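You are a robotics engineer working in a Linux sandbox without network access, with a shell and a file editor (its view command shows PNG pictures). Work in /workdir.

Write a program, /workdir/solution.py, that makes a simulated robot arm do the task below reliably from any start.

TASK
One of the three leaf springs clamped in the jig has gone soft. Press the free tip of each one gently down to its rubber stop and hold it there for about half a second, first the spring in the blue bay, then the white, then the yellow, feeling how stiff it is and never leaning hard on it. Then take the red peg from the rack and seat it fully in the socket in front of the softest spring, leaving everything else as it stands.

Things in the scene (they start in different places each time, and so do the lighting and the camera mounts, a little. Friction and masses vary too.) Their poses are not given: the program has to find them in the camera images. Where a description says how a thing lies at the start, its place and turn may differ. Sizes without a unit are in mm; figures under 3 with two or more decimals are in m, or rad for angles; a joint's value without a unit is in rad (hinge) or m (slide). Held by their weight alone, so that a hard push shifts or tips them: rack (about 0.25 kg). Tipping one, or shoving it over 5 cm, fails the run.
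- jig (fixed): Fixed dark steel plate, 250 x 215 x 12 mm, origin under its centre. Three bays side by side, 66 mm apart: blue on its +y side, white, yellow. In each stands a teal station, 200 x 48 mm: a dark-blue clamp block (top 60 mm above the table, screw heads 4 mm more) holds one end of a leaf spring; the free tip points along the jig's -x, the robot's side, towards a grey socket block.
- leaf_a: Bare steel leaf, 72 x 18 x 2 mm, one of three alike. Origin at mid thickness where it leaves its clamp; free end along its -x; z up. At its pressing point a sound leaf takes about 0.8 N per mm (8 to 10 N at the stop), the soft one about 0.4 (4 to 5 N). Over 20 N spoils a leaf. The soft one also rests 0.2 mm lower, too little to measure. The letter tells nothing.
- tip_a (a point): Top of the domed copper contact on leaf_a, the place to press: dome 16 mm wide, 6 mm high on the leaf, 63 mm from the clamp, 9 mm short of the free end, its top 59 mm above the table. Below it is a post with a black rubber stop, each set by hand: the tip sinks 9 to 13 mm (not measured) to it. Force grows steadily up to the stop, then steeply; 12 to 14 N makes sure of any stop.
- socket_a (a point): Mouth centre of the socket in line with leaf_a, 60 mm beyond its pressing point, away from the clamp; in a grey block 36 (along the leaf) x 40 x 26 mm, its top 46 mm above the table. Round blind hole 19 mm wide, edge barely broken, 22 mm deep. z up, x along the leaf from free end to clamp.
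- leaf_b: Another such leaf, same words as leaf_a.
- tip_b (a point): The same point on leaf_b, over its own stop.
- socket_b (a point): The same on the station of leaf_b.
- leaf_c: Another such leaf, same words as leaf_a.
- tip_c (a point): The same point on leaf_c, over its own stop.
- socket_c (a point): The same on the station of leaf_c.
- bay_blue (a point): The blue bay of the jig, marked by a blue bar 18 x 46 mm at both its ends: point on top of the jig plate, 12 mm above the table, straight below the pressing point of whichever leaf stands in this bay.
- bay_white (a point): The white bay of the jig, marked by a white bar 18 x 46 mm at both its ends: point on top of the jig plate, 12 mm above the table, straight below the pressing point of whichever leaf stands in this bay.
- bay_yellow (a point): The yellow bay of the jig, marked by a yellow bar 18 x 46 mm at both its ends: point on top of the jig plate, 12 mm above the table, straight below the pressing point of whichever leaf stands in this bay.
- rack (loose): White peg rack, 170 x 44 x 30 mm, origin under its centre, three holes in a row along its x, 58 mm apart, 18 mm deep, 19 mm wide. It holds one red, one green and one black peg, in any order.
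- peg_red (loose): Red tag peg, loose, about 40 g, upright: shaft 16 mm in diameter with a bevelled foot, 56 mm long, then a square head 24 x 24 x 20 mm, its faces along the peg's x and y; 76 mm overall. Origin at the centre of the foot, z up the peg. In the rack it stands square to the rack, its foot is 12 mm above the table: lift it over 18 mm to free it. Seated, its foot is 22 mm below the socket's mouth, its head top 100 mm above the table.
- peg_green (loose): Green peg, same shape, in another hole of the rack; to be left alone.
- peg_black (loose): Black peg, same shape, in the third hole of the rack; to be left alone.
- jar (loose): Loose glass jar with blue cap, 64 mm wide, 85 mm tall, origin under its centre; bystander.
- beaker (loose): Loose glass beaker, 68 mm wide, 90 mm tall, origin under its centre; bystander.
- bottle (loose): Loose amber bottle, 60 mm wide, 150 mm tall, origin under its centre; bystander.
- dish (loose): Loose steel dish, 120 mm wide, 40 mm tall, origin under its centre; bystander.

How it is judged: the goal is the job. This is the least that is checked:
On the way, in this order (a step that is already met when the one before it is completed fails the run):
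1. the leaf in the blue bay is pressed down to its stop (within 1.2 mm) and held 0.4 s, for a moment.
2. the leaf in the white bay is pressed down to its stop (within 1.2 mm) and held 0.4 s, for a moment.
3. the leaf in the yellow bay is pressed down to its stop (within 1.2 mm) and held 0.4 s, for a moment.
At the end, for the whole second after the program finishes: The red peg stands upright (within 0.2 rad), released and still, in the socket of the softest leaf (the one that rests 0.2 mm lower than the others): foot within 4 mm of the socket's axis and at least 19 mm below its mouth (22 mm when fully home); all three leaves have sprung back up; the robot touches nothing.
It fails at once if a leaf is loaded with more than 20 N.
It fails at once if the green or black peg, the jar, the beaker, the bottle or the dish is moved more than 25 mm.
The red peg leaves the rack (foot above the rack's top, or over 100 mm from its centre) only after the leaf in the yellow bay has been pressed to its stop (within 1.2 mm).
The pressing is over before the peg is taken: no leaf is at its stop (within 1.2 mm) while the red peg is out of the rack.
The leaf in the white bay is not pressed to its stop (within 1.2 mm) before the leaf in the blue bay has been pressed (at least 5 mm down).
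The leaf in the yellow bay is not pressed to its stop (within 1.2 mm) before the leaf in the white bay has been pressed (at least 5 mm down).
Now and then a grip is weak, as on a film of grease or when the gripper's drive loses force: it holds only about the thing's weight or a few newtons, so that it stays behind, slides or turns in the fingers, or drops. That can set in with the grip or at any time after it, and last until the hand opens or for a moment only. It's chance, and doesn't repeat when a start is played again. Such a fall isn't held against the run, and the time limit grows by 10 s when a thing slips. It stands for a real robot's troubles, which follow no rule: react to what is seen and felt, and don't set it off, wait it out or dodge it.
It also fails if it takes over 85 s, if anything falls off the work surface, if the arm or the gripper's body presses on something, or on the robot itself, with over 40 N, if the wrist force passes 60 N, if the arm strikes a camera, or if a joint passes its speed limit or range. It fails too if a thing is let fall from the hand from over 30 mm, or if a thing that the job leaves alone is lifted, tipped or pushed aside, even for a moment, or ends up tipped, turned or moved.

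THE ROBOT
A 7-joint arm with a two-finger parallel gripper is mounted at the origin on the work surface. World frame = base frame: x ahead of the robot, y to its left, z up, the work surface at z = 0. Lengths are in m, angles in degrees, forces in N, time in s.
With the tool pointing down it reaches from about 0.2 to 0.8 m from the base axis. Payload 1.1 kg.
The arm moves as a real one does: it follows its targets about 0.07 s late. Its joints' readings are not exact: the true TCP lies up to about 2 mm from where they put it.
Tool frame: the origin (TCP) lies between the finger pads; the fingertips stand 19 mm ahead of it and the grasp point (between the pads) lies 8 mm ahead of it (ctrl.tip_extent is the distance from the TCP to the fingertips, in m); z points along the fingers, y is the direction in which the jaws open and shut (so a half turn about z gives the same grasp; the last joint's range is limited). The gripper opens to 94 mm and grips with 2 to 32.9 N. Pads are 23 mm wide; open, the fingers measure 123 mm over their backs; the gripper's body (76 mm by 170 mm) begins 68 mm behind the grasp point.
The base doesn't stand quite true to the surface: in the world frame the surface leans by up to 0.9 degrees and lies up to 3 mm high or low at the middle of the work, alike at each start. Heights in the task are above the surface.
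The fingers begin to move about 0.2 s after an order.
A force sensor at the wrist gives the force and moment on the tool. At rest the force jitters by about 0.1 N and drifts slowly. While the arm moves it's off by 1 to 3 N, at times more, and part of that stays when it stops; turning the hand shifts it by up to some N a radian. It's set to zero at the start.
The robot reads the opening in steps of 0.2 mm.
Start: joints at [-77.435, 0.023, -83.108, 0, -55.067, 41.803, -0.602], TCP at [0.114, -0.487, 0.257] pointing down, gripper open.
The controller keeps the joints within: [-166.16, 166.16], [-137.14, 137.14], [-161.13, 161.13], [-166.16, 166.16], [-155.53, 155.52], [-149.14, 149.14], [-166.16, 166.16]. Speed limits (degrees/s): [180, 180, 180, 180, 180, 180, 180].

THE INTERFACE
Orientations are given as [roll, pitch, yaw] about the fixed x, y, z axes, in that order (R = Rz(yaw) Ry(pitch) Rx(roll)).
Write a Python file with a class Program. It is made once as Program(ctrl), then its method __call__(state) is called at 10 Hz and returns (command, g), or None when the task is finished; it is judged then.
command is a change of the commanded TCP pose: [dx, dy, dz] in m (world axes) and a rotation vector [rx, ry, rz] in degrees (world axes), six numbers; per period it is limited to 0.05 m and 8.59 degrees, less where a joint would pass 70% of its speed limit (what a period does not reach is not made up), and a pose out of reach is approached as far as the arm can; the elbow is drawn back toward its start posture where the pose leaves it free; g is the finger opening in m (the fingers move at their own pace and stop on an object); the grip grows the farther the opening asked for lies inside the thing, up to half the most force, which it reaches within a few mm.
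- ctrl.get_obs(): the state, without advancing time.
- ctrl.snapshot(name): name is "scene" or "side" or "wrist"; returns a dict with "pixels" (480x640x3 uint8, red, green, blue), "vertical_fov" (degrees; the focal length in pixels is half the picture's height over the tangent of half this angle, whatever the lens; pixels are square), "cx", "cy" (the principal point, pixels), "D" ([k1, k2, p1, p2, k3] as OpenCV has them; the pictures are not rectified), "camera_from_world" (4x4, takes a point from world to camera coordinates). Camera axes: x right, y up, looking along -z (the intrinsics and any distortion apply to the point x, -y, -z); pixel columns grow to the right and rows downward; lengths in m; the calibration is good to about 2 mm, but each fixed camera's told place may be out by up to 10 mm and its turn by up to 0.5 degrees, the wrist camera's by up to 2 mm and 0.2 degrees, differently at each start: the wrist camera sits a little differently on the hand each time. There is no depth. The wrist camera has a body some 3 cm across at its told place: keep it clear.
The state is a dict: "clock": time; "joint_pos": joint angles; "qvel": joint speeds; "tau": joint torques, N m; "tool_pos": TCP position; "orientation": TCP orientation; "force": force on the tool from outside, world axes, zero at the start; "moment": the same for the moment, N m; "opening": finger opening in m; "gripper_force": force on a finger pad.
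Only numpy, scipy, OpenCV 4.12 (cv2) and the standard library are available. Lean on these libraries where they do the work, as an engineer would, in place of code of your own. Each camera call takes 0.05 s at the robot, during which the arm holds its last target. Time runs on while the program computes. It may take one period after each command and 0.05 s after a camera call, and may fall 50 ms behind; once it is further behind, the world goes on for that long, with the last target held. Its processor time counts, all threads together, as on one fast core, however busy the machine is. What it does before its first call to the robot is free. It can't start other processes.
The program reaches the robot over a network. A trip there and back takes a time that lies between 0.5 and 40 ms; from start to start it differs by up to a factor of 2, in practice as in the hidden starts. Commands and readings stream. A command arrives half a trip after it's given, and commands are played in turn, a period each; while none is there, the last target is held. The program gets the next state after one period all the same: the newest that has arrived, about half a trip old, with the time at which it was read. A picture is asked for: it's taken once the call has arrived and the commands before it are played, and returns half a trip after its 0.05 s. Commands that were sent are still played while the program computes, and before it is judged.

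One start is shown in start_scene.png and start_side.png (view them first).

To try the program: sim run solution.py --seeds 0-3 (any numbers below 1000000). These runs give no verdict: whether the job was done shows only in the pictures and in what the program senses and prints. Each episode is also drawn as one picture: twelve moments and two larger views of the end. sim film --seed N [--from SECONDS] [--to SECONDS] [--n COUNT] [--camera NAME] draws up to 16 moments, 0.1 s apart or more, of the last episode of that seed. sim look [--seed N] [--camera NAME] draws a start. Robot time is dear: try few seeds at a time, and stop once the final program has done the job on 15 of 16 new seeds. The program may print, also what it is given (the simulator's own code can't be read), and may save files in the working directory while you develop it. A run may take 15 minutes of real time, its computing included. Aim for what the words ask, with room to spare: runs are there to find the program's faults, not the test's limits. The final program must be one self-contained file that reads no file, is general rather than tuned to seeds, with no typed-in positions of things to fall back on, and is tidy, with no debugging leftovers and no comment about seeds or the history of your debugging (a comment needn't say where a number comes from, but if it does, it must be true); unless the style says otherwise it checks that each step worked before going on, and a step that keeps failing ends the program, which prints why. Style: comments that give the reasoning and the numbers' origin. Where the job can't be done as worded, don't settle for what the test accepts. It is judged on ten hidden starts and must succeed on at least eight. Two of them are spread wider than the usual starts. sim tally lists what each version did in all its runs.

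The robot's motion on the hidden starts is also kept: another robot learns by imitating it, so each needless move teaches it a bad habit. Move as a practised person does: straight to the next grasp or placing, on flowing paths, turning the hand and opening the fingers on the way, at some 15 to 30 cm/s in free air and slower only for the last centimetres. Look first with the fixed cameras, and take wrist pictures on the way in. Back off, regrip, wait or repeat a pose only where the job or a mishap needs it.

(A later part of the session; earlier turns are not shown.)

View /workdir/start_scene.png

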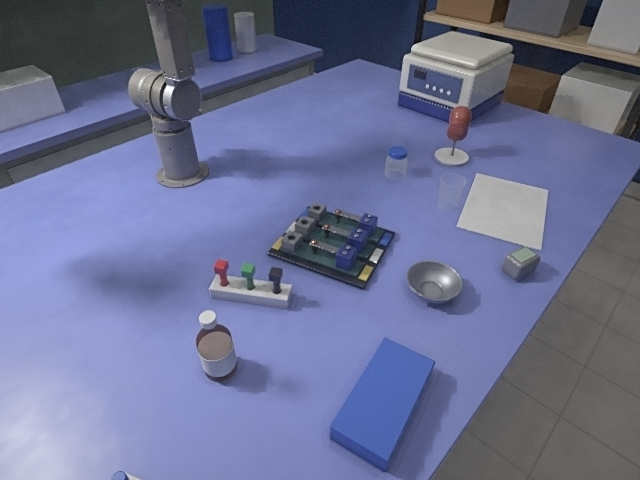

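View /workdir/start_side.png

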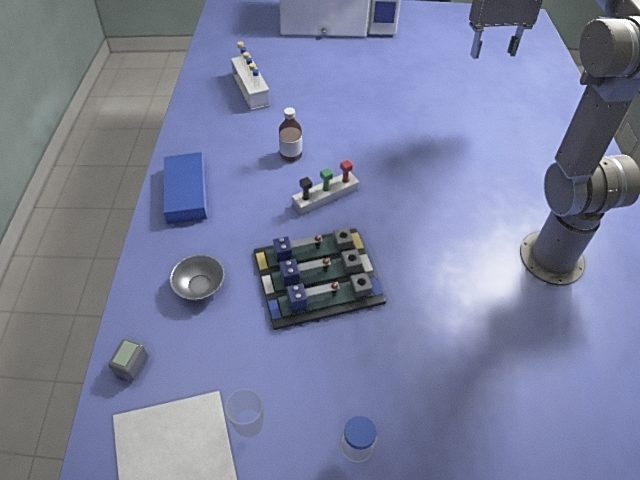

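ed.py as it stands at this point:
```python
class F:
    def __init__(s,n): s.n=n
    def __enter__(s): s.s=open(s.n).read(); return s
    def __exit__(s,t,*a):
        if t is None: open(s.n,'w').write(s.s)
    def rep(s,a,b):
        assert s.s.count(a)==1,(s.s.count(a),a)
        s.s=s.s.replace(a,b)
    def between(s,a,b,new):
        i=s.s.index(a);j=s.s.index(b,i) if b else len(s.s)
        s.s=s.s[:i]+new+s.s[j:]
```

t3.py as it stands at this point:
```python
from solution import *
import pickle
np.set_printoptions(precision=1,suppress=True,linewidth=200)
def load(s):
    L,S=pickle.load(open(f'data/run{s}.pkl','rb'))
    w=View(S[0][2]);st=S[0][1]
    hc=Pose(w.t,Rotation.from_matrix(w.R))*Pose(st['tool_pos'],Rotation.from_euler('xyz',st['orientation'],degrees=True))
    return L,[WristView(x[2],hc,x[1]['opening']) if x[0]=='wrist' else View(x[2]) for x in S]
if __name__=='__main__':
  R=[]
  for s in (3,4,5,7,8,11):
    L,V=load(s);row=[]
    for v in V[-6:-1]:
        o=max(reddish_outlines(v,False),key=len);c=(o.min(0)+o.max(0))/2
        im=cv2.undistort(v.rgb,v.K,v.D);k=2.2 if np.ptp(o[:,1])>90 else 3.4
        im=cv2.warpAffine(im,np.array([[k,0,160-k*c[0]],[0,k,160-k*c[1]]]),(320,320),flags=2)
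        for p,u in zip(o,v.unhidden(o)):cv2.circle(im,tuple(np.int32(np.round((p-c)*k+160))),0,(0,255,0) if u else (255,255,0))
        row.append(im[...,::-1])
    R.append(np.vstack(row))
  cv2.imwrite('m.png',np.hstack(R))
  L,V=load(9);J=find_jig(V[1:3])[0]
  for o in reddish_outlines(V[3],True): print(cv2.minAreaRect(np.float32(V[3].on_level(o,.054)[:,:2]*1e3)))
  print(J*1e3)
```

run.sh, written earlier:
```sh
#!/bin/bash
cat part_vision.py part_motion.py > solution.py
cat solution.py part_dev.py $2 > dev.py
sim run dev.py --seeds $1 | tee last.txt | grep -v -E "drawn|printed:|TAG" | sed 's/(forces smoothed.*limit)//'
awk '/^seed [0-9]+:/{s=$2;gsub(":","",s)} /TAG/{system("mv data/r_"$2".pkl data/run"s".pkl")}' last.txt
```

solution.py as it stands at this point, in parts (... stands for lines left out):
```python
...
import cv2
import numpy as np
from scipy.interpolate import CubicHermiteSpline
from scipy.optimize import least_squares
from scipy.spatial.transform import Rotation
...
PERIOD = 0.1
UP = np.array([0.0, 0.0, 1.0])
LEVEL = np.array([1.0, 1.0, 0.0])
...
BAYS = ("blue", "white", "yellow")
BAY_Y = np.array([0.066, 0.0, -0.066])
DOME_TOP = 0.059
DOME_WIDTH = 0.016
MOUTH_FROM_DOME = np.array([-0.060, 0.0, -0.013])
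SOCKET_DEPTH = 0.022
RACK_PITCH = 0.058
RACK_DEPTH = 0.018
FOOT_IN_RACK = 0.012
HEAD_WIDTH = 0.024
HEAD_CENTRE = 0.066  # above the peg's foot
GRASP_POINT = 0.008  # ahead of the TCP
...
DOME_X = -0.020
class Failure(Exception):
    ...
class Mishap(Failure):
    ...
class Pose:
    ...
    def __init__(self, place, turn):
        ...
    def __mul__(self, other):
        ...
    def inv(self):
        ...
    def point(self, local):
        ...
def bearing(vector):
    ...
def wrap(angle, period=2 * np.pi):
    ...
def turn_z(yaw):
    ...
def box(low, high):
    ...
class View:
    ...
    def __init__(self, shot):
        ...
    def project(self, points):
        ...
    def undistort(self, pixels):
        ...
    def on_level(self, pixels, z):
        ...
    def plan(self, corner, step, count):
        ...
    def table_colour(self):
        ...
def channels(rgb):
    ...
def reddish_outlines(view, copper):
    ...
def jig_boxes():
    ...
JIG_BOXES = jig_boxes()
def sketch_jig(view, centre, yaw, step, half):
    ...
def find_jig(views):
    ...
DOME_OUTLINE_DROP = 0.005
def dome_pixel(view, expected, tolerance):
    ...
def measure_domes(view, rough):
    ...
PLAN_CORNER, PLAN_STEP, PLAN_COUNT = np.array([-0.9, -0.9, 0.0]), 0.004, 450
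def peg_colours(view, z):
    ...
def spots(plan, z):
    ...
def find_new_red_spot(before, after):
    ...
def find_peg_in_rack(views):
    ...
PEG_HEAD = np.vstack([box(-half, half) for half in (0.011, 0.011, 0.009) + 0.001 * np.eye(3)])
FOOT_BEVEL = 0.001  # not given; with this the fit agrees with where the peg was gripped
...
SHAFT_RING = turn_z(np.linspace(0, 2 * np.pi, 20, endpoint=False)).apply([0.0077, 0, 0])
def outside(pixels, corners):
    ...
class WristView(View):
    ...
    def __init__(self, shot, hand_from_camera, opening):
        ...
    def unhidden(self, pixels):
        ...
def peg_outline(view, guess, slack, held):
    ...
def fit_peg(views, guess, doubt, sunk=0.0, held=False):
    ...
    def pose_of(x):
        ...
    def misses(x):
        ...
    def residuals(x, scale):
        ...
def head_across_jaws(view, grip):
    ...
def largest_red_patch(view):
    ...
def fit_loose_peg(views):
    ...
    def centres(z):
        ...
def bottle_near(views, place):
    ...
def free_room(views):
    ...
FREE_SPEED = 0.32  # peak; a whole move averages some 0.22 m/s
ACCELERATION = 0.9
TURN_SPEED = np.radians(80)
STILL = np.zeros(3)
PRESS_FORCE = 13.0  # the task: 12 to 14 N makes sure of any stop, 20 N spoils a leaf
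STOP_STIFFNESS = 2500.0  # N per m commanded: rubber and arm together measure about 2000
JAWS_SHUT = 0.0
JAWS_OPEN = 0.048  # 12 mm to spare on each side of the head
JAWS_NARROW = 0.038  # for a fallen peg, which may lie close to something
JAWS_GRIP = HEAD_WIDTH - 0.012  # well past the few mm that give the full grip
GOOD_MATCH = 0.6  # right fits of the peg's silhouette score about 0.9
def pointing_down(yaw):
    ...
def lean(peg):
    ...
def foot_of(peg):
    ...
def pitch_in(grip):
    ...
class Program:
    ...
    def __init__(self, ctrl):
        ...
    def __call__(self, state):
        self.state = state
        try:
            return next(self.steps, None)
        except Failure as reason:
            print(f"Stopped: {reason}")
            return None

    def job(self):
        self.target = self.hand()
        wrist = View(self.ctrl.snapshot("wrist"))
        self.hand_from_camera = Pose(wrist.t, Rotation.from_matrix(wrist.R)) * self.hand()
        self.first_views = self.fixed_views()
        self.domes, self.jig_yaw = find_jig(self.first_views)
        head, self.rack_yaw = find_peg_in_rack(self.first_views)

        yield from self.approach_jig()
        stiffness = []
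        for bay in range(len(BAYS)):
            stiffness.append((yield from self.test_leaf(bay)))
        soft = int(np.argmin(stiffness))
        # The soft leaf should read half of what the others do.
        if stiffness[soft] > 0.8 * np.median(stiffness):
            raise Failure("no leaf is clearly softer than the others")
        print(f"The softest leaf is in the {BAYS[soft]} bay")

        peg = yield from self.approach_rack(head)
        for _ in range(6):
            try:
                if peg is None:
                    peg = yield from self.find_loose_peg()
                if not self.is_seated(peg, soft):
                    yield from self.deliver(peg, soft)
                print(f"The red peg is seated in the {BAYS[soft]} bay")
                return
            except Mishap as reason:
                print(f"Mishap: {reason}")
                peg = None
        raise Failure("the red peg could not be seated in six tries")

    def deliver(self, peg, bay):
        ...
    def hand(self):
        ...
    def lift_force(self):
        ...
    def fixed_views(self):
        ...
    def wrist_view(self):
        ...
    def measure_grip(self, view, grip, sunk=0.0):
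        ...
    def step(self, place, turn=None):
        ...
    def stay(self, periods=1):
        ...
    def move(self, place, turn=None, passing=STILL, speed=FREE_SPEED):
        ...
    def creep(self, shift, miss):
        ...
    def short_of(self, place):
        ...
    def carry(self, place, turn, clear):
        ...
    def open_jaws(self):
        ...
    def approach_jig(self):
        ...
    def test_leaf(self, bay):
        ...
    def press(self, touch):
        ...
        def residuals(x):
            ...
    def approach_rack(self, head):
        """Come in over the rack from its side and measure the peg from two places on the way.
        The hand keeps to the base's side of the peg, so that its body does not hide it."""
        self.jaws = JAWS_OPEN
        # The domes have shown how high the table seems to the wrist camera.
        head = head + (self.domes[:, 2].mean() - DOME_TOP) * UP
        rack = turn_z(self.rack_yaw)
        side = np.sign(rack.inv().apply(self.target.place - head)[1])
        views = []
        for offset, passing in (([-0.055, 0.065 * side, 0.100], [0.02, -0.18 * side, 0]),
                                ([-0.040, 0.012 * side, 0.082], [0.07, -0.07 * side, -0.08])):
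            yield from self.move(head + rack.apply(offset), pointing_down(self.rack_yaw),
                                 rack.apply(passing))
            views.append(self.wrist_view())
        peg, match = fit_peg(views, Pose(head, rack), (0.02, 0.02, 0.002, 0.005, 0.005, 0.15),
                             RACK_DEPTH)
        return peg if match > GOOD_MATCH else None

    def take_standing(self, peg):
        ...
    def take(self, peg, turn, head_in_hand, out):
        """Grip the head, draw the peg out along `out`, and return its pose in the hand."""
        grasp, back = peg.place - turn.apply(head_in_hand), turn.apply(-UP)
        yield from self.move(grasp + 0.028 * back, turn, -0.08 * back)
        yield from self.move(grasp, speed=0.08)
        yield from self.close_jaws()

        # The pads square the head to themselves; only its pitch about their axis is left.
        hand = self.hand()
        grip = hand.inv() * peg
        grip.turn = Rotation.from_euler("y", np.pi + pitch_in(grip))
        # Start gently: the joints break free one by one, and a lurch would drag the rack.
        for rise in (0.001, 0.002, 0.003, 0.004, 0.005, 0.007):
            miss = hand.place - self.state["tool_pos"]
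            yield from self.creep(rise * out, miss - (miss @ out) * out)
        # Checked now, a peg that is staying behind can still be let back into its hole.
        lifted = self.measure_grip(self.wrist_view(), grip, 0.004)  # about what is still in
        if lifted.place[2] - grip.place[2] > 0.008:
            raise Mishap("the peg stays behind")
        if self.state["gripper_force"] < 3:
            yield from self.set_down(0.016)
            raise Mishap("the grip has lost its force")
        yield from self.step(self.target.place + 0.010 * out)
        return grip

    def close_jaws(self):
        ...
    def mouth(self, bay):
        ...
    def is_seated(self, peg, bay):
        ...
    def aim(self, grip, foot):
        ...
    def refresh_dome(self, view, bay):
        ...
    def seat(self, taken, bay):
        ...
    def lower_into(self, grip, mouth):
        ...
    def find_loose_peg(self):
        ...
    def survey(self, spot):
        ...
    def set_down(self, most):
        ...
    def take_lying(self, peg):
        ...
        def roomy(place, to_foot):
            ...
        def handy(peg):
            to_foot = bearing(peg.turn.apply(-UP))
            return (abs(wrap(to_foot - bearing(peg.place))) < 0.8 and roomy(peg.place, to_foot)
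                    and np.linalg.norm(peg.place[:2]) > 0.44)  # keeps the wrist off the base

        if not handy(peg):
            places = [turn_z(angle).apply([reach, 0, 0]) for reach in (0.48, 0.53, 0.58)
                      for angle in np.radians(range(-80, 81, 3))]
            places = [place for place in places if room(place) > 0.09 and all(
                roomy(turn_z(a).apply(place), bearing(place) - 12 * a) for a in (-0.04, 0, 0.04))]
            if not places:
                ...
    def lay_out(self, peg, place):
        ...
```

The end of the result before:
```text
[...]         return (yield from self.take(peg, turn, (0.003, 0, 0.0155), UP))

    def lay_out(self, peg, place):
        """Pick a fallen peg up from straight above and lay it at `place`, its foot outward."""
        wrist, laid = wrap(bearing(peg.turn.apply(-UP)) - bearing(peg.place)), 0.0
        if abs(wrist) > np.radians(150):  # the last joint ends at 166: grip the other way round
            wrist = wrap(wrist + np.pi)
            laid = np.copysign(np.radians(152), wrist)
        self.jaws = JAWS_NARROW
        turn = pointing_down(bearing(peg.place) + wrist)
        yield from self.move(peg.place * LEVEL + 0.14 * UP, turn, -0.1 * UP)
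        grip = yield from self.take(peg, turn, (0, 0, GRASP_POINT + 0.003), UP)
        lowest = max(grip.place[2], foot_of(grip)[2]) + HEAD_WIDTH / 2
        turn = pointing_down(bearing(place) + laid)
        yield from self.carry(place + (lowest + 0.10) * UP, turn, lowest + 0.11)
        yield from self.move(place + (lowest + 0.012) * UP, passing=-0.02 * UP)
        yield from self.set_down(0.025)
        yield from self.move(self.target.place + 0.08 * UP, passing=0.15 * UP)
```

```bash
cd /workdir; python3 - <<'E'
from ed import F
with F('part_motion.py') as f:
    f.between("            places = [place for place in places if","            if not places",'''            # There must be room for any of the directions in which the peg counts as handy.
            places = [place for place in places if room(place) > 0.09
                      and all(roomy(place, bearing(place) + off) for off in (-0.8, 0, 0.8))]
''')
    f.rep("# The pads square the head to themselves; only its pitch about their axis is left.","# As a rule the pads square the head, which leaves only its pitch about their axis.")
    f.rep("grip, 0.004)  # about what is still in","grip, sunk=0.004)")
    f.rep("    def job(self):\n",'    def job(self):\n        """Look, press the three leaves in order, then bring the peg to the softest one."""\n')
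    f.rep("        for offset, passing in (([-0.055","        # (place relative to the head, velocity there), in the rack's axes\n        for offset, passing in (([-0.055")
E
cat part_vision.py part_motion.py > solution.py; sim run solution.py --seeds 100-107 | sed 's/(forces smoothed.*limit)//' | tee fin1.txt | grep -v -E "drawn|printed" | tr -s ' \n' ' ' | sed 's/seed /\nseed /g'
```

```text

seed 100: ran (24.37 s, 0.13 s of it while the program computed) peaks : {'wrist_N': 14.75, 'joint_speed': 0.38} blue bay: 0.43 N/mm white bay: 0.75 N/mm yellow bay: 0.78 N/mm The softest leaf is in the blue bay The red peg is seated in the blue bay 
seed 101: ran (23.0 s, 0.11 s of it while the program computed) peaks : {'wrist_N': 13.81, 'joint_speed': 0.26} blue bay: 0.89 N/mm white bay: 0.40 N/mm yellow bay: 0.82 N/mm The softest leaf is in the white bay The red peg is seated in the white bay 
seed 102: ran (22.45 s, 0.11 s of it while the program computed) peaks : {'wrist_N': 14.35, 'joint_speed': 0.31} blue bay: 0.88 N/mm white bay: 0.78 N/mm yellow bay: 0.44 N/mm The softest leaf is in the yellow bay The red peg is seated in the yellow bay 
seed 103: ran (22.06 s, 0.12 s of it while the program computed) peaks : {'wrist_N': 14.76, 'joint_speed': 0.25} blue bay: 0.77 N/mm white bay: 0.42 N/mm yellow bay: 0.89 N/mm The softest leaf is in the white bay The red peg is seated in the white bay 
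seed 104: ran (23.46 s, 0.12 s of it while the program computed) peaks : {'wrist_N': 13.9, 'joint_speed': 0.26} blue bay: 0.87 N/mm white bay: 0.74 N/mm yellow bay: 0.38 N/mm The softest leaf is in the yellow bay The red peg is seated in the yellow bay 
seed 105: ran (22.29 s, 0.11 s of it while the program computed) peaks : {'wrist_N': 14.44, 'joint_speed': 0.28} blue bay: 0.42 N/mm white bay: 0.82 N/mm yellow bay: 0.74 N/mm The softest leaf is in the blue bay The red peg is seated in the blue bay 
seed 106: ran (23.38 s, 0.12 s of it while the program computed) peaks : {'wrist_N': 13.66, 'joint_speed': 0.26} blue bay: 0.86 N/mm white bay: 0.77 N/mm yellow bay: 0.40 N/mm The softest leaf is in the yellow bay The red peg is seated in the yellow bay 
seed 107: ran (23.83 s, 0.1 s of it while the program computed) peaks : {'wrist_N': 13.39, 'joint_speed': 0.24} blue bay: 0.78 N/mm white bay: 0.39 N/mm yellow bay: 0.89 N/mm The softest leaf is in the white bay The red peg is seated in the white bay 8 run
```

```bash
cd /workdir; sim run solution.py --seeds 108-115 | sed 's/(forces smoothed.*limit)//' | tee fin2.txt | grep -v -E "drawn|printed" | tr -s ' \n' ' ' | sed 's/seed /\nseed /g'; python3 -c "
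import cv2,glob,numpy as np
I=[cv2.imread(glob.glob(f'pics/film_*_{s}.png')[0]) for s in range(100,116)]
a=[cv2.resize(i[675:,:600],(440,330)) for i in I]
cv2.imwrite('m.png',np.vstack([np.hstack(a[k:k+4]) for k in range(0,16,4)]))
a=[cv2.resize(np.hstack([i[40:215,40:250],cv2.absdiff(i[40:215,40:250],i[490:665,940:1150])*2]),None,fx=1.15,fy=1.15) for i in I]
cv2.imwrite('m2.png',np.vstack([np.hstack(a[k:k+4]) for k in range(0,16,4)]))"
```

View /workdir/m.png

View /workdir/m2.png

```text

seed 108: ran (23.36 s, 0.12 s of it while the program computed) peaks : {'wrist_N': 14.43, 'joint_speed': 0.25} blue bay: 0.78 N/mm white bay: 0.41 N/mm yellow bay: 0.86 N/mm The softest leaf is in the white bay The red peg is seated in the white bay 
seed 109: ran (23.5 s, 0.11 s of it while the program computed) peaks : {'wrist_N': 13.66, 'joint_speed': 0.27} blue bay: 0.80 N/mm white bay: 0.38 N/mm yellow bay: 0.84 N/mm The softest leaf is in the white bay The red peg is seated in the white bay 
seed 110: ran (22.52 s, 0.12 s of it while the program computed) peaks : {'wrist_N': 14.34, 'joint_speed': 0.24} blue bay: 0.87 N/mm white bay: 0.78 N/mm yellow bay: 0.41 N/mm The softest leaf is in the yellow bay The red peg is seated in the yellow bay 
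seed 111: ran (22.21 s, 0.11 s of it while the program computed) peaks : {'wrist_N': 13.85, 'joint_speed': 0.41} blue bay: 0.86 N/mm white bay: 0.47 N/mm yellow bay: 0.78 N/mm The softest leaf is in the white bay The red peg is seated in the white bay 
seed 112: ran (24.1 s, 0.1 s of it while the program computed) peaks : {'wrist_N': 14.7, 'joint_speed': 0.33} blue bay: 0.80 N/mm white bay: 0.78 N/mm yellow bay: 0.38 N/mm The softest leaf is in the yellow bay The red peg is seated in the yellow bay 
seed 113: ran (21.81 s, 0.11 s of it while the program computed) peaks : {'wrist_N': 13.88, 'joint_speed': 0.23} blue bay: 0.39 N/mm white bay: 0.84 N/mm yellow bay: 0.76 N/mm The softest leaf is in the blue bay The red peg is seated in the blue bay 
seed 114: ran (21.8 s, 0.1 s of it while the program computed) peaks : {'wrist_N': 13.61, 'joint_speed': 0.23} blue bay: 0.46 N/mm white bay: 0.76 N/mm yellow bay: 0.90 N/mm The softest leaf is in the blue bay The red peg is seated in the blue bay 
seed 115: ran (21.99 s, 0.1 s of it while the program computed) peaks : {'wrist_N': 14.09, 'joint_speed': 0.22} blue bay: 0.77 N/mm white bay: 0.43 N/mm yellow bay: 0.78 N/mm The softest leaf is in the white bay The red peg is seated in the white bay 8 run
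```

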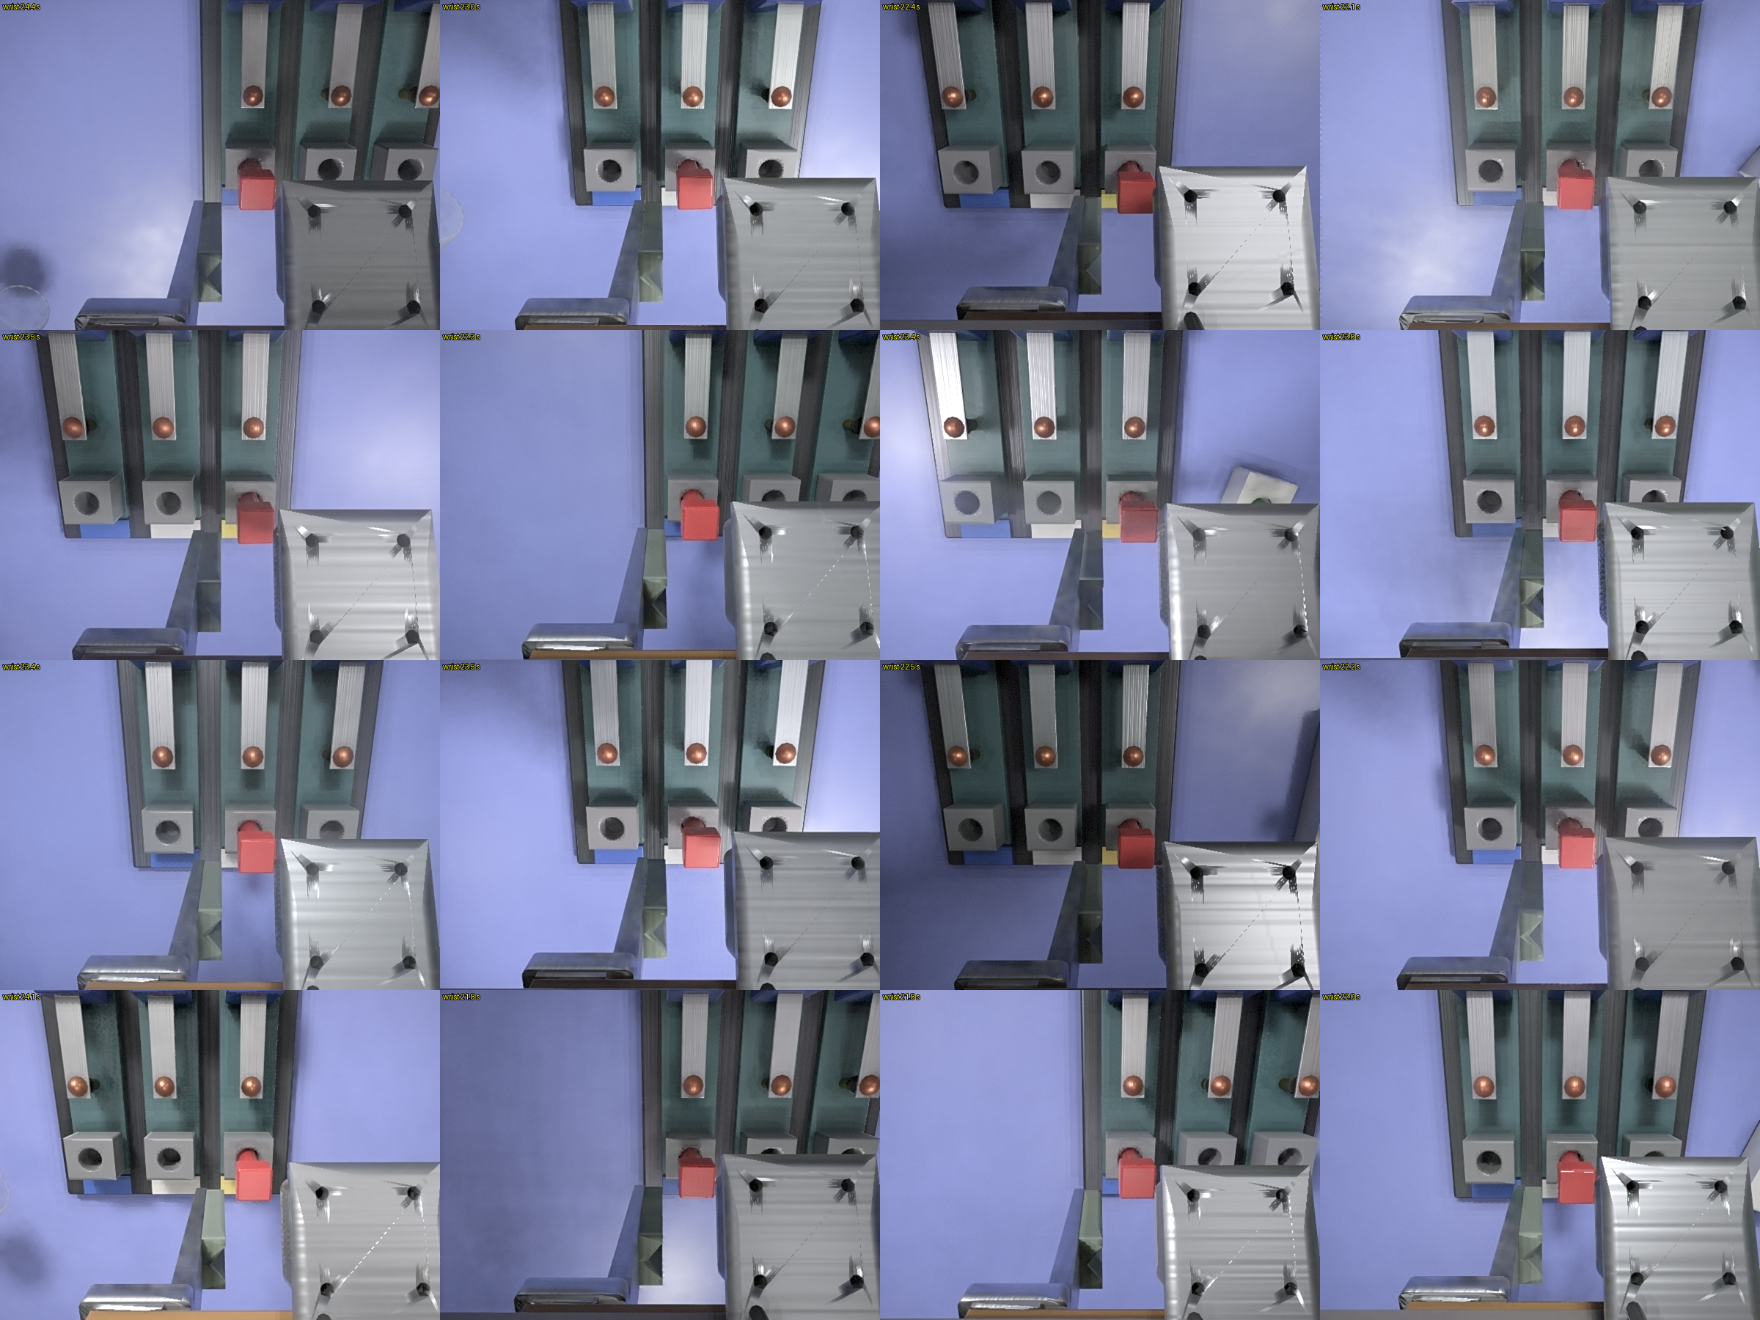

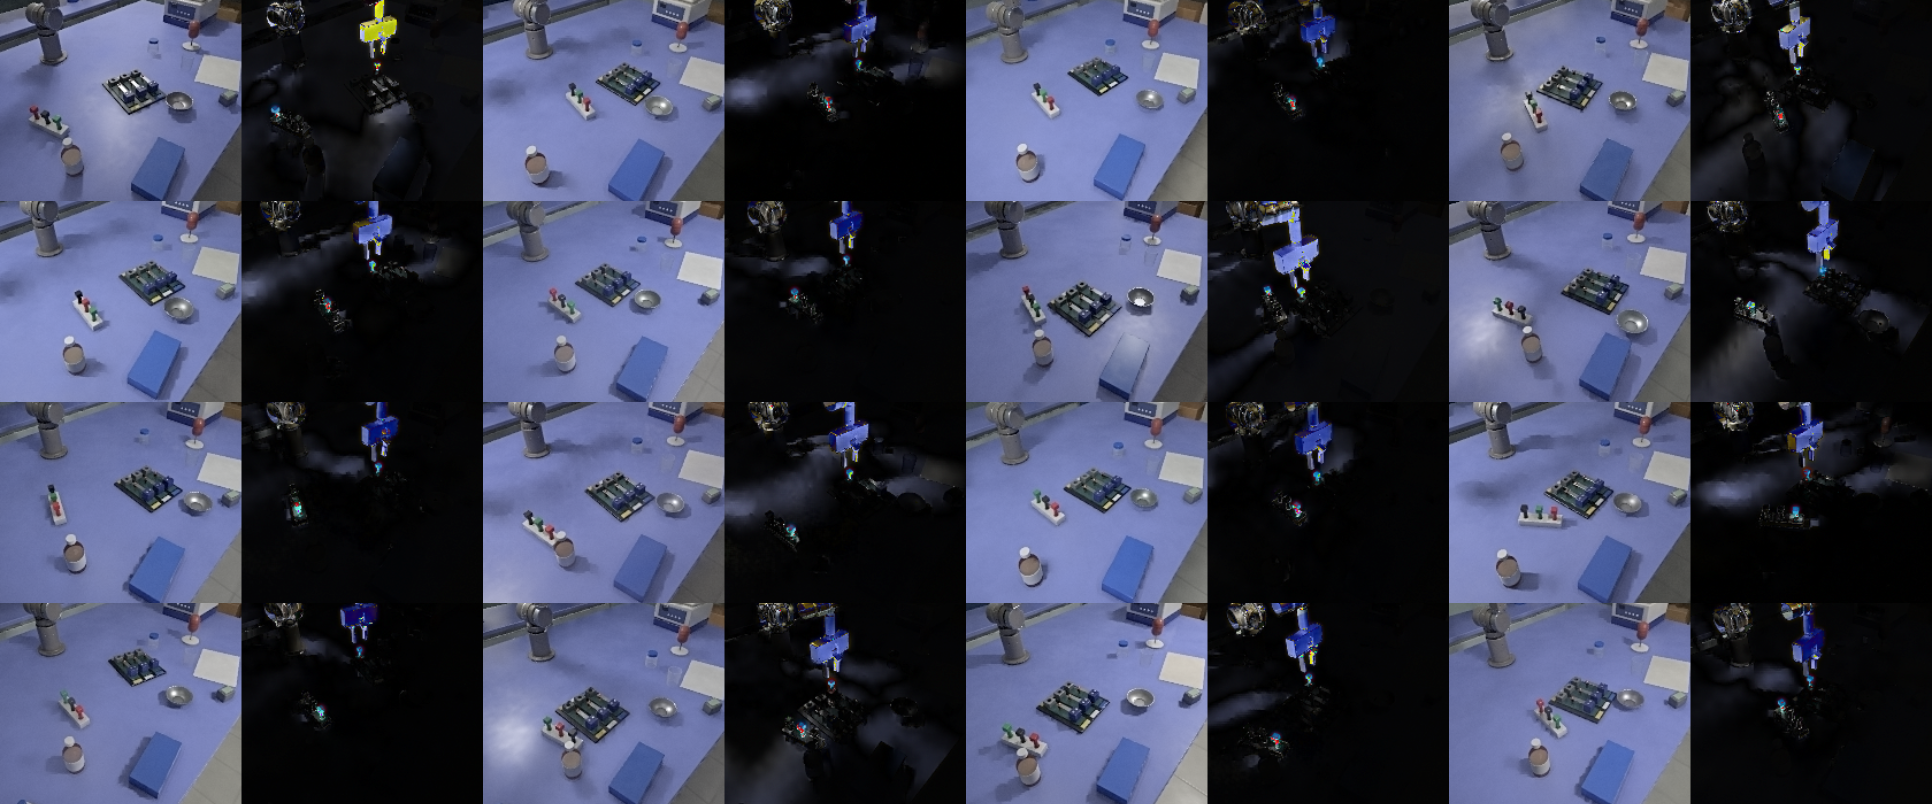

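```bash
cd /workdir; python3 -c "
from t3 import *
import glob
def shift(a,b,m):
    g=lambda x:cv2.GaussianBlur(np.float32(x[...,1]),(0,0),.8)-cv2.GaussianBlur(np.float32(x[...,1]),(0,0),3)
    c,W=cv2.findTransformECC(g(a),g(b),np.eye(2,3,dtype=np.float32),cv2.MOTION_TRANSLATION,(3,50,1e-5),m,1);return round(c,2),W[:,2]
for s in (17,16,13,10,8,9,5,4,7):
    L,V=load(s);a,b=V[1],V[-1];r,y=find_peg_in_rack([a]);u=np.int32(a.project(r-.04*UP));w=np.s_[u[1]-35:u[1]+40,u[0]-70:u[0]+70]
    A,B=a.rgb[w],b.rgb[w];m=cv2.erode(np.uint8(cv2.blur(cv2.absdiff(A,B),(3,3)).max(2)<35),np.ones((7,7)))
    c,d=shift(A,B,m);print(s,c,'mm',d*np.linalg.norm(a.eye-r)/a.focal*1e3)
"; sim tally | tail -8
```

```text
17 0.95 mm [1.4 0.8]
16 0.85 mm [-0.3 -0.1]
13 0.97 mm [1.4 0.5]
10 0.96 mm [ 1.4 -0.1]
8 0.92 mm [1.6 0.5]
9 0.95 mm [1.5 0.8]
5 0.97 mm [2.4 0.8]
4 0.98 mm [ 1.2 -0.1]
7 0.95 mm [1.4 0.4]
version 17, dev.py: 1 runs, on seeds 9; peak wrist force 7 N, highest fall 0 mm, largest shift of a thing to be left alone 2 mm
version 18, dev.py: 1 runs, on seeds 5; peak wrist force 14 N, highest fall 34 mm, largest shift of a thing to be left alone 2 mm
version 19, dev.py: 1 runs, on seeds 4; peak wrist force 20 N, highest fall 44 mm, largest shift of a thing to be left alone 3 mm
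version 20, dev.py: 1 runs, on seeds 6; peak wrist force 6 N, highest fall 29 mm, largest shift of a thing to be left alone 2 mm
version 21, dev.py: 1 runs, on seeds 15; peak wrist force 15 N, highest fall 12 mm, largest shift of a thing to be left alone 2 mm
version 22, dev.py: 1 runs, on seeds 12; peak wrist force 8 N, highest fall 11 mm, largest shift of a thing to be left alone 12 mm
version 23, dev.py: 1 runs, on seeds 17; peak wrist force 14 N, highest fall 0 mm, largest shift of a thing to be left alone 2 mm
version 24, solution.py as it stands: 16 runs, on seeds 100-115; peak wrist force 15 N, highest fall 0 mm, largest shift of a thing to be left alone 3 mm
```

```bash
cd /workdir; cp solution.py v24.py; cat > t9.py <<'E'
from t3 import *
import sys
for s in map(int,sys.argv[1:]):
    L,V=load(s);i=[k for k,l in enumerate(L) if l[3].endswith('take/creep')][0]
    F=np.array([Pose(l[0]['tool_pos'],Rotation.from_euler('xyz',l[0]['orientation'],degrees=True)).point(.068*UP) for l in L[i:i+9]])
    D=turn_z(-bearing(F[0])).apply(F-F[0])*1e3;print(s,'r %.2f'%np.linalg.norm(F[0,:2]),'rad',D[1:,0],'z',D[1:,2],'tan %.1f'%abs(D[:,1]).max())
E
python3 t9.py 17 13 10 8 9 5 4 7 3 12
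python3 - <<'E'
from ed import F
with F('part_motion.py') as f:
    f.between("        # Start gently","        # Checked now",'''        # On reversing, the joints break free one by one and the hand lurches about 3 mm towards
        # the base, which would drag the rack. So start gently, and lean the other way (mm).
        outward = turn_z(bearing(hand.place)).apply([1, 0, 0])
        for rise, against in ((1, 0.4), (3, 1.5), (6, 3.2), (10, 3.2), (15, 2.2), (22, 1.2)):
            yield from self.step(grasp + (rise * out + against * outward) / 1000)
''')
E
cat > lift.py <<'E'

_Q = Program
class Program(_Q):
    def test_leaf(s, bay):
        return 400 if bay == 1 else 800
        yield
    def seat(s, g, b):
        yield from s.move(s.target.place + .03 * UP)
        raise Failure('lift test over')
E
Q=1 ./run.sh 5 lift.py >/dev/null; Q=1 ./run.sh 8-9 lift.py > /dev/null; python3 t9.py 5 8 9; sim tally | tail -1
```

```text
17 r 0.59 rad [ 0.  -0.  -0.7 -2.4 -3.8 -2.3  0.1 -0.8] z [ 0.   0.   0.   0.1  4.2 12.4 23.7 33.8] tan 1.1
13 r 0.61 rad [-0.  -0.  -0.5 -4.  -4.4 -1.9  0.7  1. ] z [-0.  -0.  -0.  -0.2  3.9 12.3 23.1 28.9] tan 0.1
10 r 0.44 rad [ 0.   0.  -1.2 -3.3 -3.8 -1.7  0.2 -0.6] z [ 0.   0.   0.   0.7  5.9 13.8 24.  34.3] tan 0.1
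8 r 0.46 rad [ 0.   0.  -1.1 -3.3 -3.5 -1.6 -0.  -0.7] z [ 0.  -0.   0.   1.   6.6 14.5 24.7 35.6] tan 0.5
9 r 0.56 rad [ 0.   0.  -0.6 -3.7 -4.  -1.5  0.8  1. ] z [-0.   0.   0.   0.1  4.8 13.1 23.4 29.1] tan 0.1
5 r 0.60 rad [ 0.  -0.  -0.4 -2.8 -4.2 -2.4  0.1 -0.7] z [-0.  -0.  -0.   0.1  4.  12.2 23.6 33.8] tan 0.1
4 r 0.63 rad [-0.   0.  -0.4 -3.1 -4.1 -2.2 -0.  -0.5] z [-0.  -0.  -0.   0.3  4.3 12.6 24.  34.9] tan 0.1
7 r 0.64 rad [-0.  -0.  -0.5 -2.9 -4.3 -2.4 -0.2 -0.8] z [-0.  -0.  -0.   0.2  4.1 12.5 24.  34.8] tan 0.1
3 r 0.68 rad [ 0.   0.  -0.6 -2.8 -3.8 -2.3 -0.2 -0.6] z [-0.  -0.  -0.   0.2  4.  12.3 24.  34.8] tan 0.0
12 r 0.62 rad [-0.  -0.  -0.5 -3.  -4.3 -2.4 -0.3 -0.9] z [-0.   0.   0.   0.1  4.4 12.9 24.2 34.9] tan 1.0
The program as it stands hasn't run.
Traceback (most recent call last):
  File "/workdir/t9.py", line 4, in <module>
    L,V=load(s);i=[k for k,l in enumerate(L) if l[3].endswith('take/creep')][0]
                  ~~~~~~~~~~~~~~~~~~~~~~~~~~~~~~~~~~~~~~~~~~~~~~~~~~~~~~~~~~^^^
IndexError: list index out of range
```

```bash
cd /workdir; sed -i "s#'take/creep'#'/take'#" t9.py; python3 t9.py 5 8 9; sim tally | tail -2
```

```text
5 r 0.60 rad [ 0.  -0.  -0.6  1.4  1.1 -0.9 -0.  -0.2] z [-0.  -0.1  0.3  3.4  6.4 10.4 22.  33. ] tan 0.0
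8 r 0.46 rad [-0.  -0.  -1.2  1.4  1.1 -0.5  0.  -0.1] z [-0.  -0.   0.5  4.1  7.4 12.8 23.7 34.8] tan 0.2
9 r 0.56 rad [-0.  -0.  -0.9  1.5  1.3 -0.7  0.1 -0.2] z [-0.   0.   0.3  3.8  6.8 11.1 22.6 33.3] tan 0.1
version 25, dev.py: 3 runs, on seeds 5,8-9; peak wrist force 2 N, highest fall 0 mm, largest shift of a thing to be left alone 1 mm
The program as it stands hasn't run.
```

```bash
cd /workdir; sed -i 's/((1, 0.4), (3, 1.5), (6, 3.2), (10, 3.2), (15, 2.2), (22, 1.2))/((1, 0.6), (3, 1.7), (6, 2.4), (10, 2.5), (15, 2.1), (22, 1.2))/; s/lurches about 3 mm towards/lurches about 4 mm towards/' part_motion.py; Q=1 ./run.sh 10 lift.py >/dev/null; Q=1 ./run.sh 13 lift.py > /dev/null; python3 t9.py 10 13; sim tally | tail -2
```

```text
10 r 0.44 rad [ 0.  -0.  -1.1  0.6  0.4 -0.5  0.3 -0.1] z [ 0.  -0.1  0.3  3.3  6.8 12.3 23.2 33.7] tan 0.1
13 r 0.61 rad [-0.  -0.2 -1.1  0.8  0.6 -0.7  0.5  0.2] z [-0.  -0.4 -0.4  3.3  6.6 10.8 21.  24.5] tan 0.3
version 26, dev.py: 2 runs, on seeds 10,13; peak wrist force 3 N, highest fall 0 mm, largest shift of a thing to be left alone 1 mm
The program as it stands hasn't run.
```

```bash
cd /workdir; cat part_vision.py part_motion.py | cmp - solution.py; for r in 200-207 208-215; do sim run solution.py --seeds $r | sed 's/(forces smoothed.*limit)//' | grep -v -E "drawn|printed" | tr -s ' \n' ' ' | sed 's/seed /\nseed /g'; done; echo; sim tally; python3 -c "
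import cv2,glob,numpy as np
I=[cv2.imread(glob.glob(f'pics/film_*_{s}.png')[0]) for s in range(200,216)]
a=[cv2.resize(i[675:,:600],(440,330)) for i in I]
cv2.imwrite('m.png',np.vstack([np.hstack(a[k:k+4]) for k in range(0,16,4)]))"
```

View /workdir/m.png

```text

seed 200: ran (22.82 s, 0.13 s of it while the program computed) peaks : {'wrist_N': 13.95, 'joint_speed': 0.23} blue bay: 0.43 N/mm white bay: 0.78 N/mm yellow bay: 0.84 N/mm The softest leaf is in the blue bay The red peg is seated in the blue bay 
seed 201: ran (22.39 s, 0.09 s of it while the program computed) peaks : {'wrist_N': 13.8, 'joint_speed': 0.24} blue bay: 0.78 N/mm white bay: 0.87 N/mm yellow bay: 0.41 N/mm The softest leaf is in the yellow bay The red peg is seated in the yellow bay 
seed 202: ran (22.44 s, 0.11 s of it while the program computed) peaks : {'wrist_N': 13.57, 'joint_speed': 0.23} blue bay: 0.33 N/mm white bay: 0.81 N/mm yellow bay: 0.85 N/mm The softest leaf is in the blue bay The red peg is seated in the blue bay 
seed 203: ran (21.92 s, 0.12 s of it while the program computed) peaks : {'wrist_N': 13.62, 'joint_speed': 0.45} blue bay: 0.43 N/mm white bay: 0.85 N/mm yellow bay: 0.73 N/mm The softest leaf is in the blue bay The red peg is seated in the blue bay 
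seed 204: ran (22.91 s, 0.1 s of it while the program computed) peaks : {'wrist_N': 14.58, 'joint_speed': 0.28} blue bay: 0.76 N/mm white bay: 0.90 N/mm yellow bay: 0.43 N/mm The softest leaf is in the yellow bay The red peg is seated in the yellow bay 
seed 205: ran (23.04 s, 0.1 s of it while the program computed) peaks : {'wrist_N': 13.96, 'joint_speed': 0.33} blue bay: 0.77 N/mm white bay: 0.78 N/mm yellow bay: 0.37 N/mm The softest leaf is in the yellow bay The red peg is seated in the yellow bay 
seed 206: ran (23.23 s, 0.1 s of it while the program computed) peaks : {'wrist_N': 14.09, 'joint_speed': 0.4} blue bay: 0.81 N/mm white bay: 0.43 N/mm yellow bay: 0.85 N/mm The softest leaf is in the white bay The red peg is seated in the white bay 
seed 207: ran (24.14 s, 0.11 s of it while the program computed) peaks : {'wrist_N': 14.87, 'joint_speed': 0.28} blue bay: 0.77 N/mm white bay: 0.83 N/mm yellow bay: 0.36 N/mm The softest leaf is in the yellow bay The red peg is seated in the yellow bay 8 run 
seed 208: ran (25.43 s, 0.11 s of it while the program computed) peaks : {'wrist_N': 15.67, 'joint_speed': 0.24} blue bay: 0.82 N/mm white bay: 0.39 N/mm yellow bay: 0.76 N/mm The softest leaf is in the white bay The peg met the socket's rim The red peg is seated in the white bay 
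seed 209: ran (22.6 s, 0.11 s of it while the program computed) peaks : {'wrist_N': 14.87, 'joint_speed': 0.34} blue bay: 0.79 N/mm white bay: 0.41 N/mm yellow bay: 0.85 N/mm The softest leaf is in the white bay The red peg is seated in the white bay 
seed 210: ran (30.15 s, 0.09 s of it while the program computed) peaks : {'wrist_N': 13.53, 'joint_speed': 0.33} blue bay: 0.90 N/mm white bay: 0.37 N/mm yellow bay: 0.77 N/mm The softest leaf is in the white bay The peg met the socket's rim The peg met the socket's rim The peg met the socket's rim The peg met the socket's rim The red peg is seated in the white bay 
seed 211: ran (21.73 s, 0.09 s of it while the program computed) peaks : {'wrist_N': 13.61, 'joint_speed': 0.26} blue bay: 0.76 N/mm white bay: 0.85 N/mm yellow bay: 0.34 N/mm The softest leaf is in the yellow bay The red peg is seated in the yellow bay 
seed 212: ran (22.34 s, 0.11 s of it while the program computed) peaks : {'wrist_N': 13.76, 'joint_speed': 0.23} blue bay: 0.90 N/mm white bay: 0.82 N/mm yellow bay: 0.40 N/mm The softest leaf is in the yellow bay The red peg is seated in the yellow bay 
seed 213: ran (23.59 s, 0.1 s of it while the program computed) peaks : {'wrist_N': 13.65, 'joint_speed': 0.28} blue bay: 0.38 N/mm white bay: 0.90 N/mm yellow bay: 0.77 N/mm The softest leaf is in the blue bay The red peg is seated in the blue bay 
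seed 214: ran (22.22 s, 0.12 s of it while the program computed) peaks : {'wrist_N': 14.17, 'joint_speed': 0.27} blue bay: 0.84 N/mm white bay: 0.89 N/mm yellow bay: 0.41 N/mm The softest leaf is in the yellow bay The red peg is seated in the yellow bay 
seed 215: ran (22.53 s, 0.13 s of it while the program computed) peaks : {'wrist_N': 14.37, 'joint_speed': 0.23} blue bay: 0.96 N/mm white bay: 0.42 N/mm yellow bay: 0.83 N/mm The softest leaf is in the white bay The red peg is seated in the white bay 8 run 
versions 1-15: 42 runs
version 16, dev.py: 2 runs, on seeds 3,7; peak wrist force 11 N, highest fall 81 mm, largest shift of a thing to be left alone 3 mm
version 17, dev.py: 1 runs, on seeds 9; peak wrist force 7 N, highest fall 0 mm, largest shift of a thing to be left alone 2 mm
version 18, dev.py: 1 runs, on seeds 5; peak wrist force 14 N, highest fall 34 mm, largest shift of a thing to be left alone 2 mm
version 19, dev.py: 1 runs, on seeds 4; peak wrist force 20 N, highest fall 44 mm, largest shift of a thing to be left alone 3 mm
version 20, dev.py: 1 runs, on seeds 6; peak wrist force 6 N, highest fall 29 mm, largest shift of a thing to be left alone 2 mm
version 21, dev.py: 1 runs, on seeds 15; peak wrist force 15 N, highest fall 12 mm, largest shift of a thing to be left alone 2 mm
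version 22, dev.py: 1 runs, on seeds 12; peak wrist force 8 N, highest fall 11 mm, largest shift of a thing to be left alone 12 mm
version 23, dev.py: 1 runs, on seeds 17; peak wrist force 14 N, highest fall 0 mm, largest shift of a thing to be left alone 2 mm
version 24, solution.py: 16 runs, on seeds 100-115; peak wrist force 15 N, highest fall 0 mm, largest shift of a thing to be left alone 3 mm
version 25, dev.py: 3 runs, on seeds 5,8-9; peak wrist force 2 N, highest fall 0 mm, largest shift of a thing to be left alone 1 mm
version 26, dev.py: 2 runs, on seeds 10,13; peak wrist force 3 N, highest fall 0 mm, largest shift of a thing to be left alone 1 mm
version 27, solution.py as it stands: 16 runs, on seeds 200-215; peak wrist force 16 N, highest fall 0 mm, largest shift of a thing to be left alone 0 mm
```

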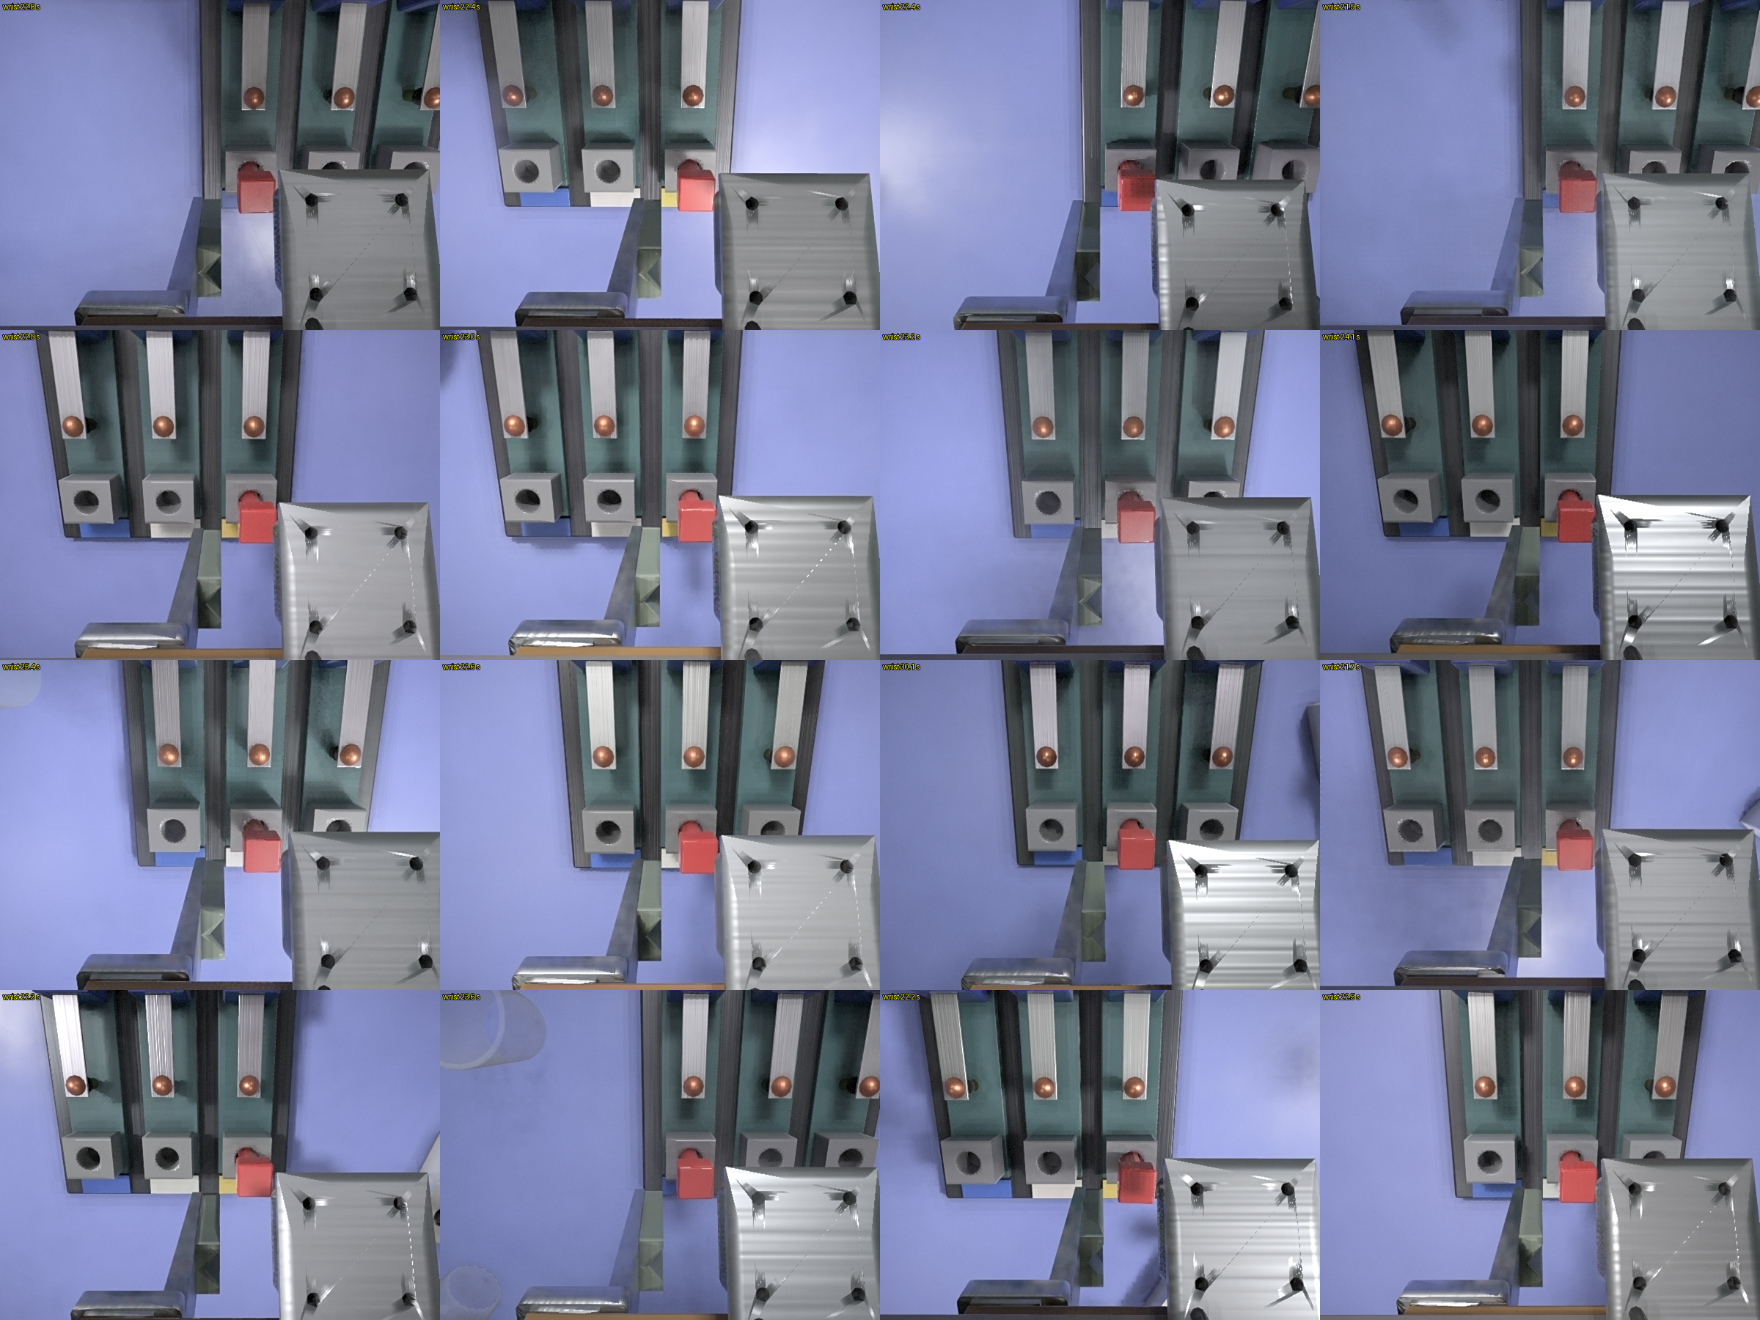

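```bash
cd /workdir; p=$(sim film --seed 210 --from 17.5 --to 27.5 --n 12 --camera wrist | awk '{print $NF}'); cp $p m.png; mkdir -p dev; mv part_*.py probe*.py t[0-9].py cam.py coarse.py pv_dbg.py ed.py f.py fault.py lift.py show.py dev.py v24.py *.sh *.txt m_*.png m2.png f5.png data dev/; ls; grep -n -i -E "seed|pickle|open\(|debug" solution.py
```

View /workdir/m.png

```text
dev
m.png
pics
solution.py
start_scene.png
start_side.png
```

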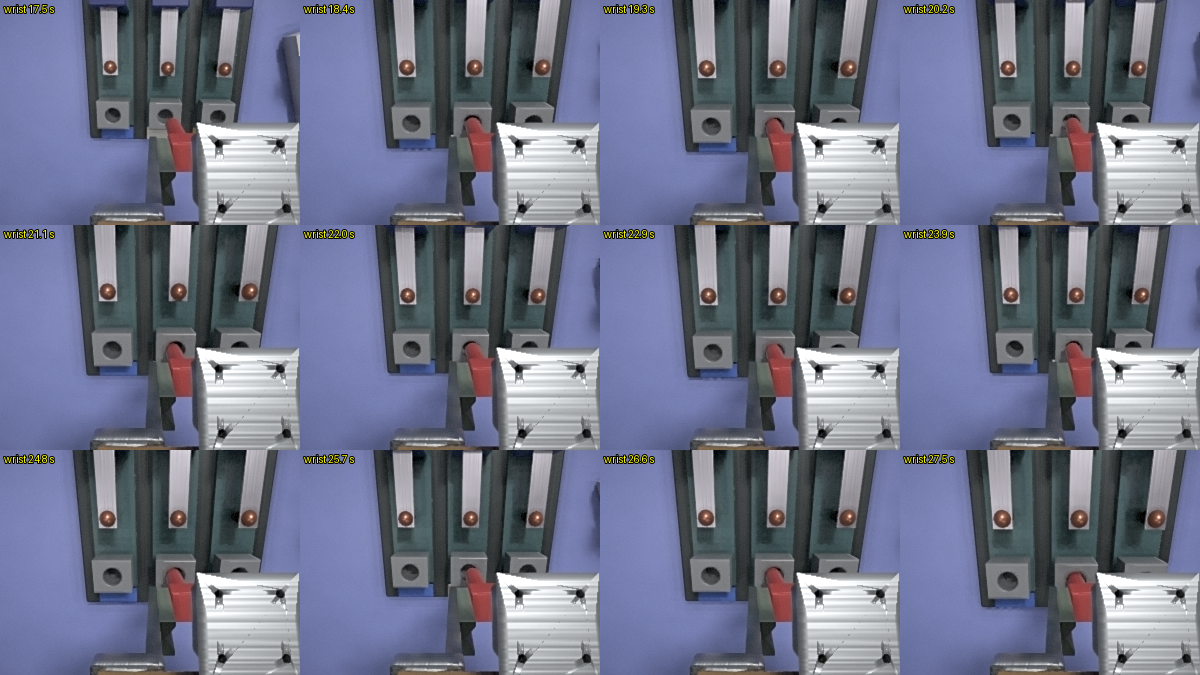

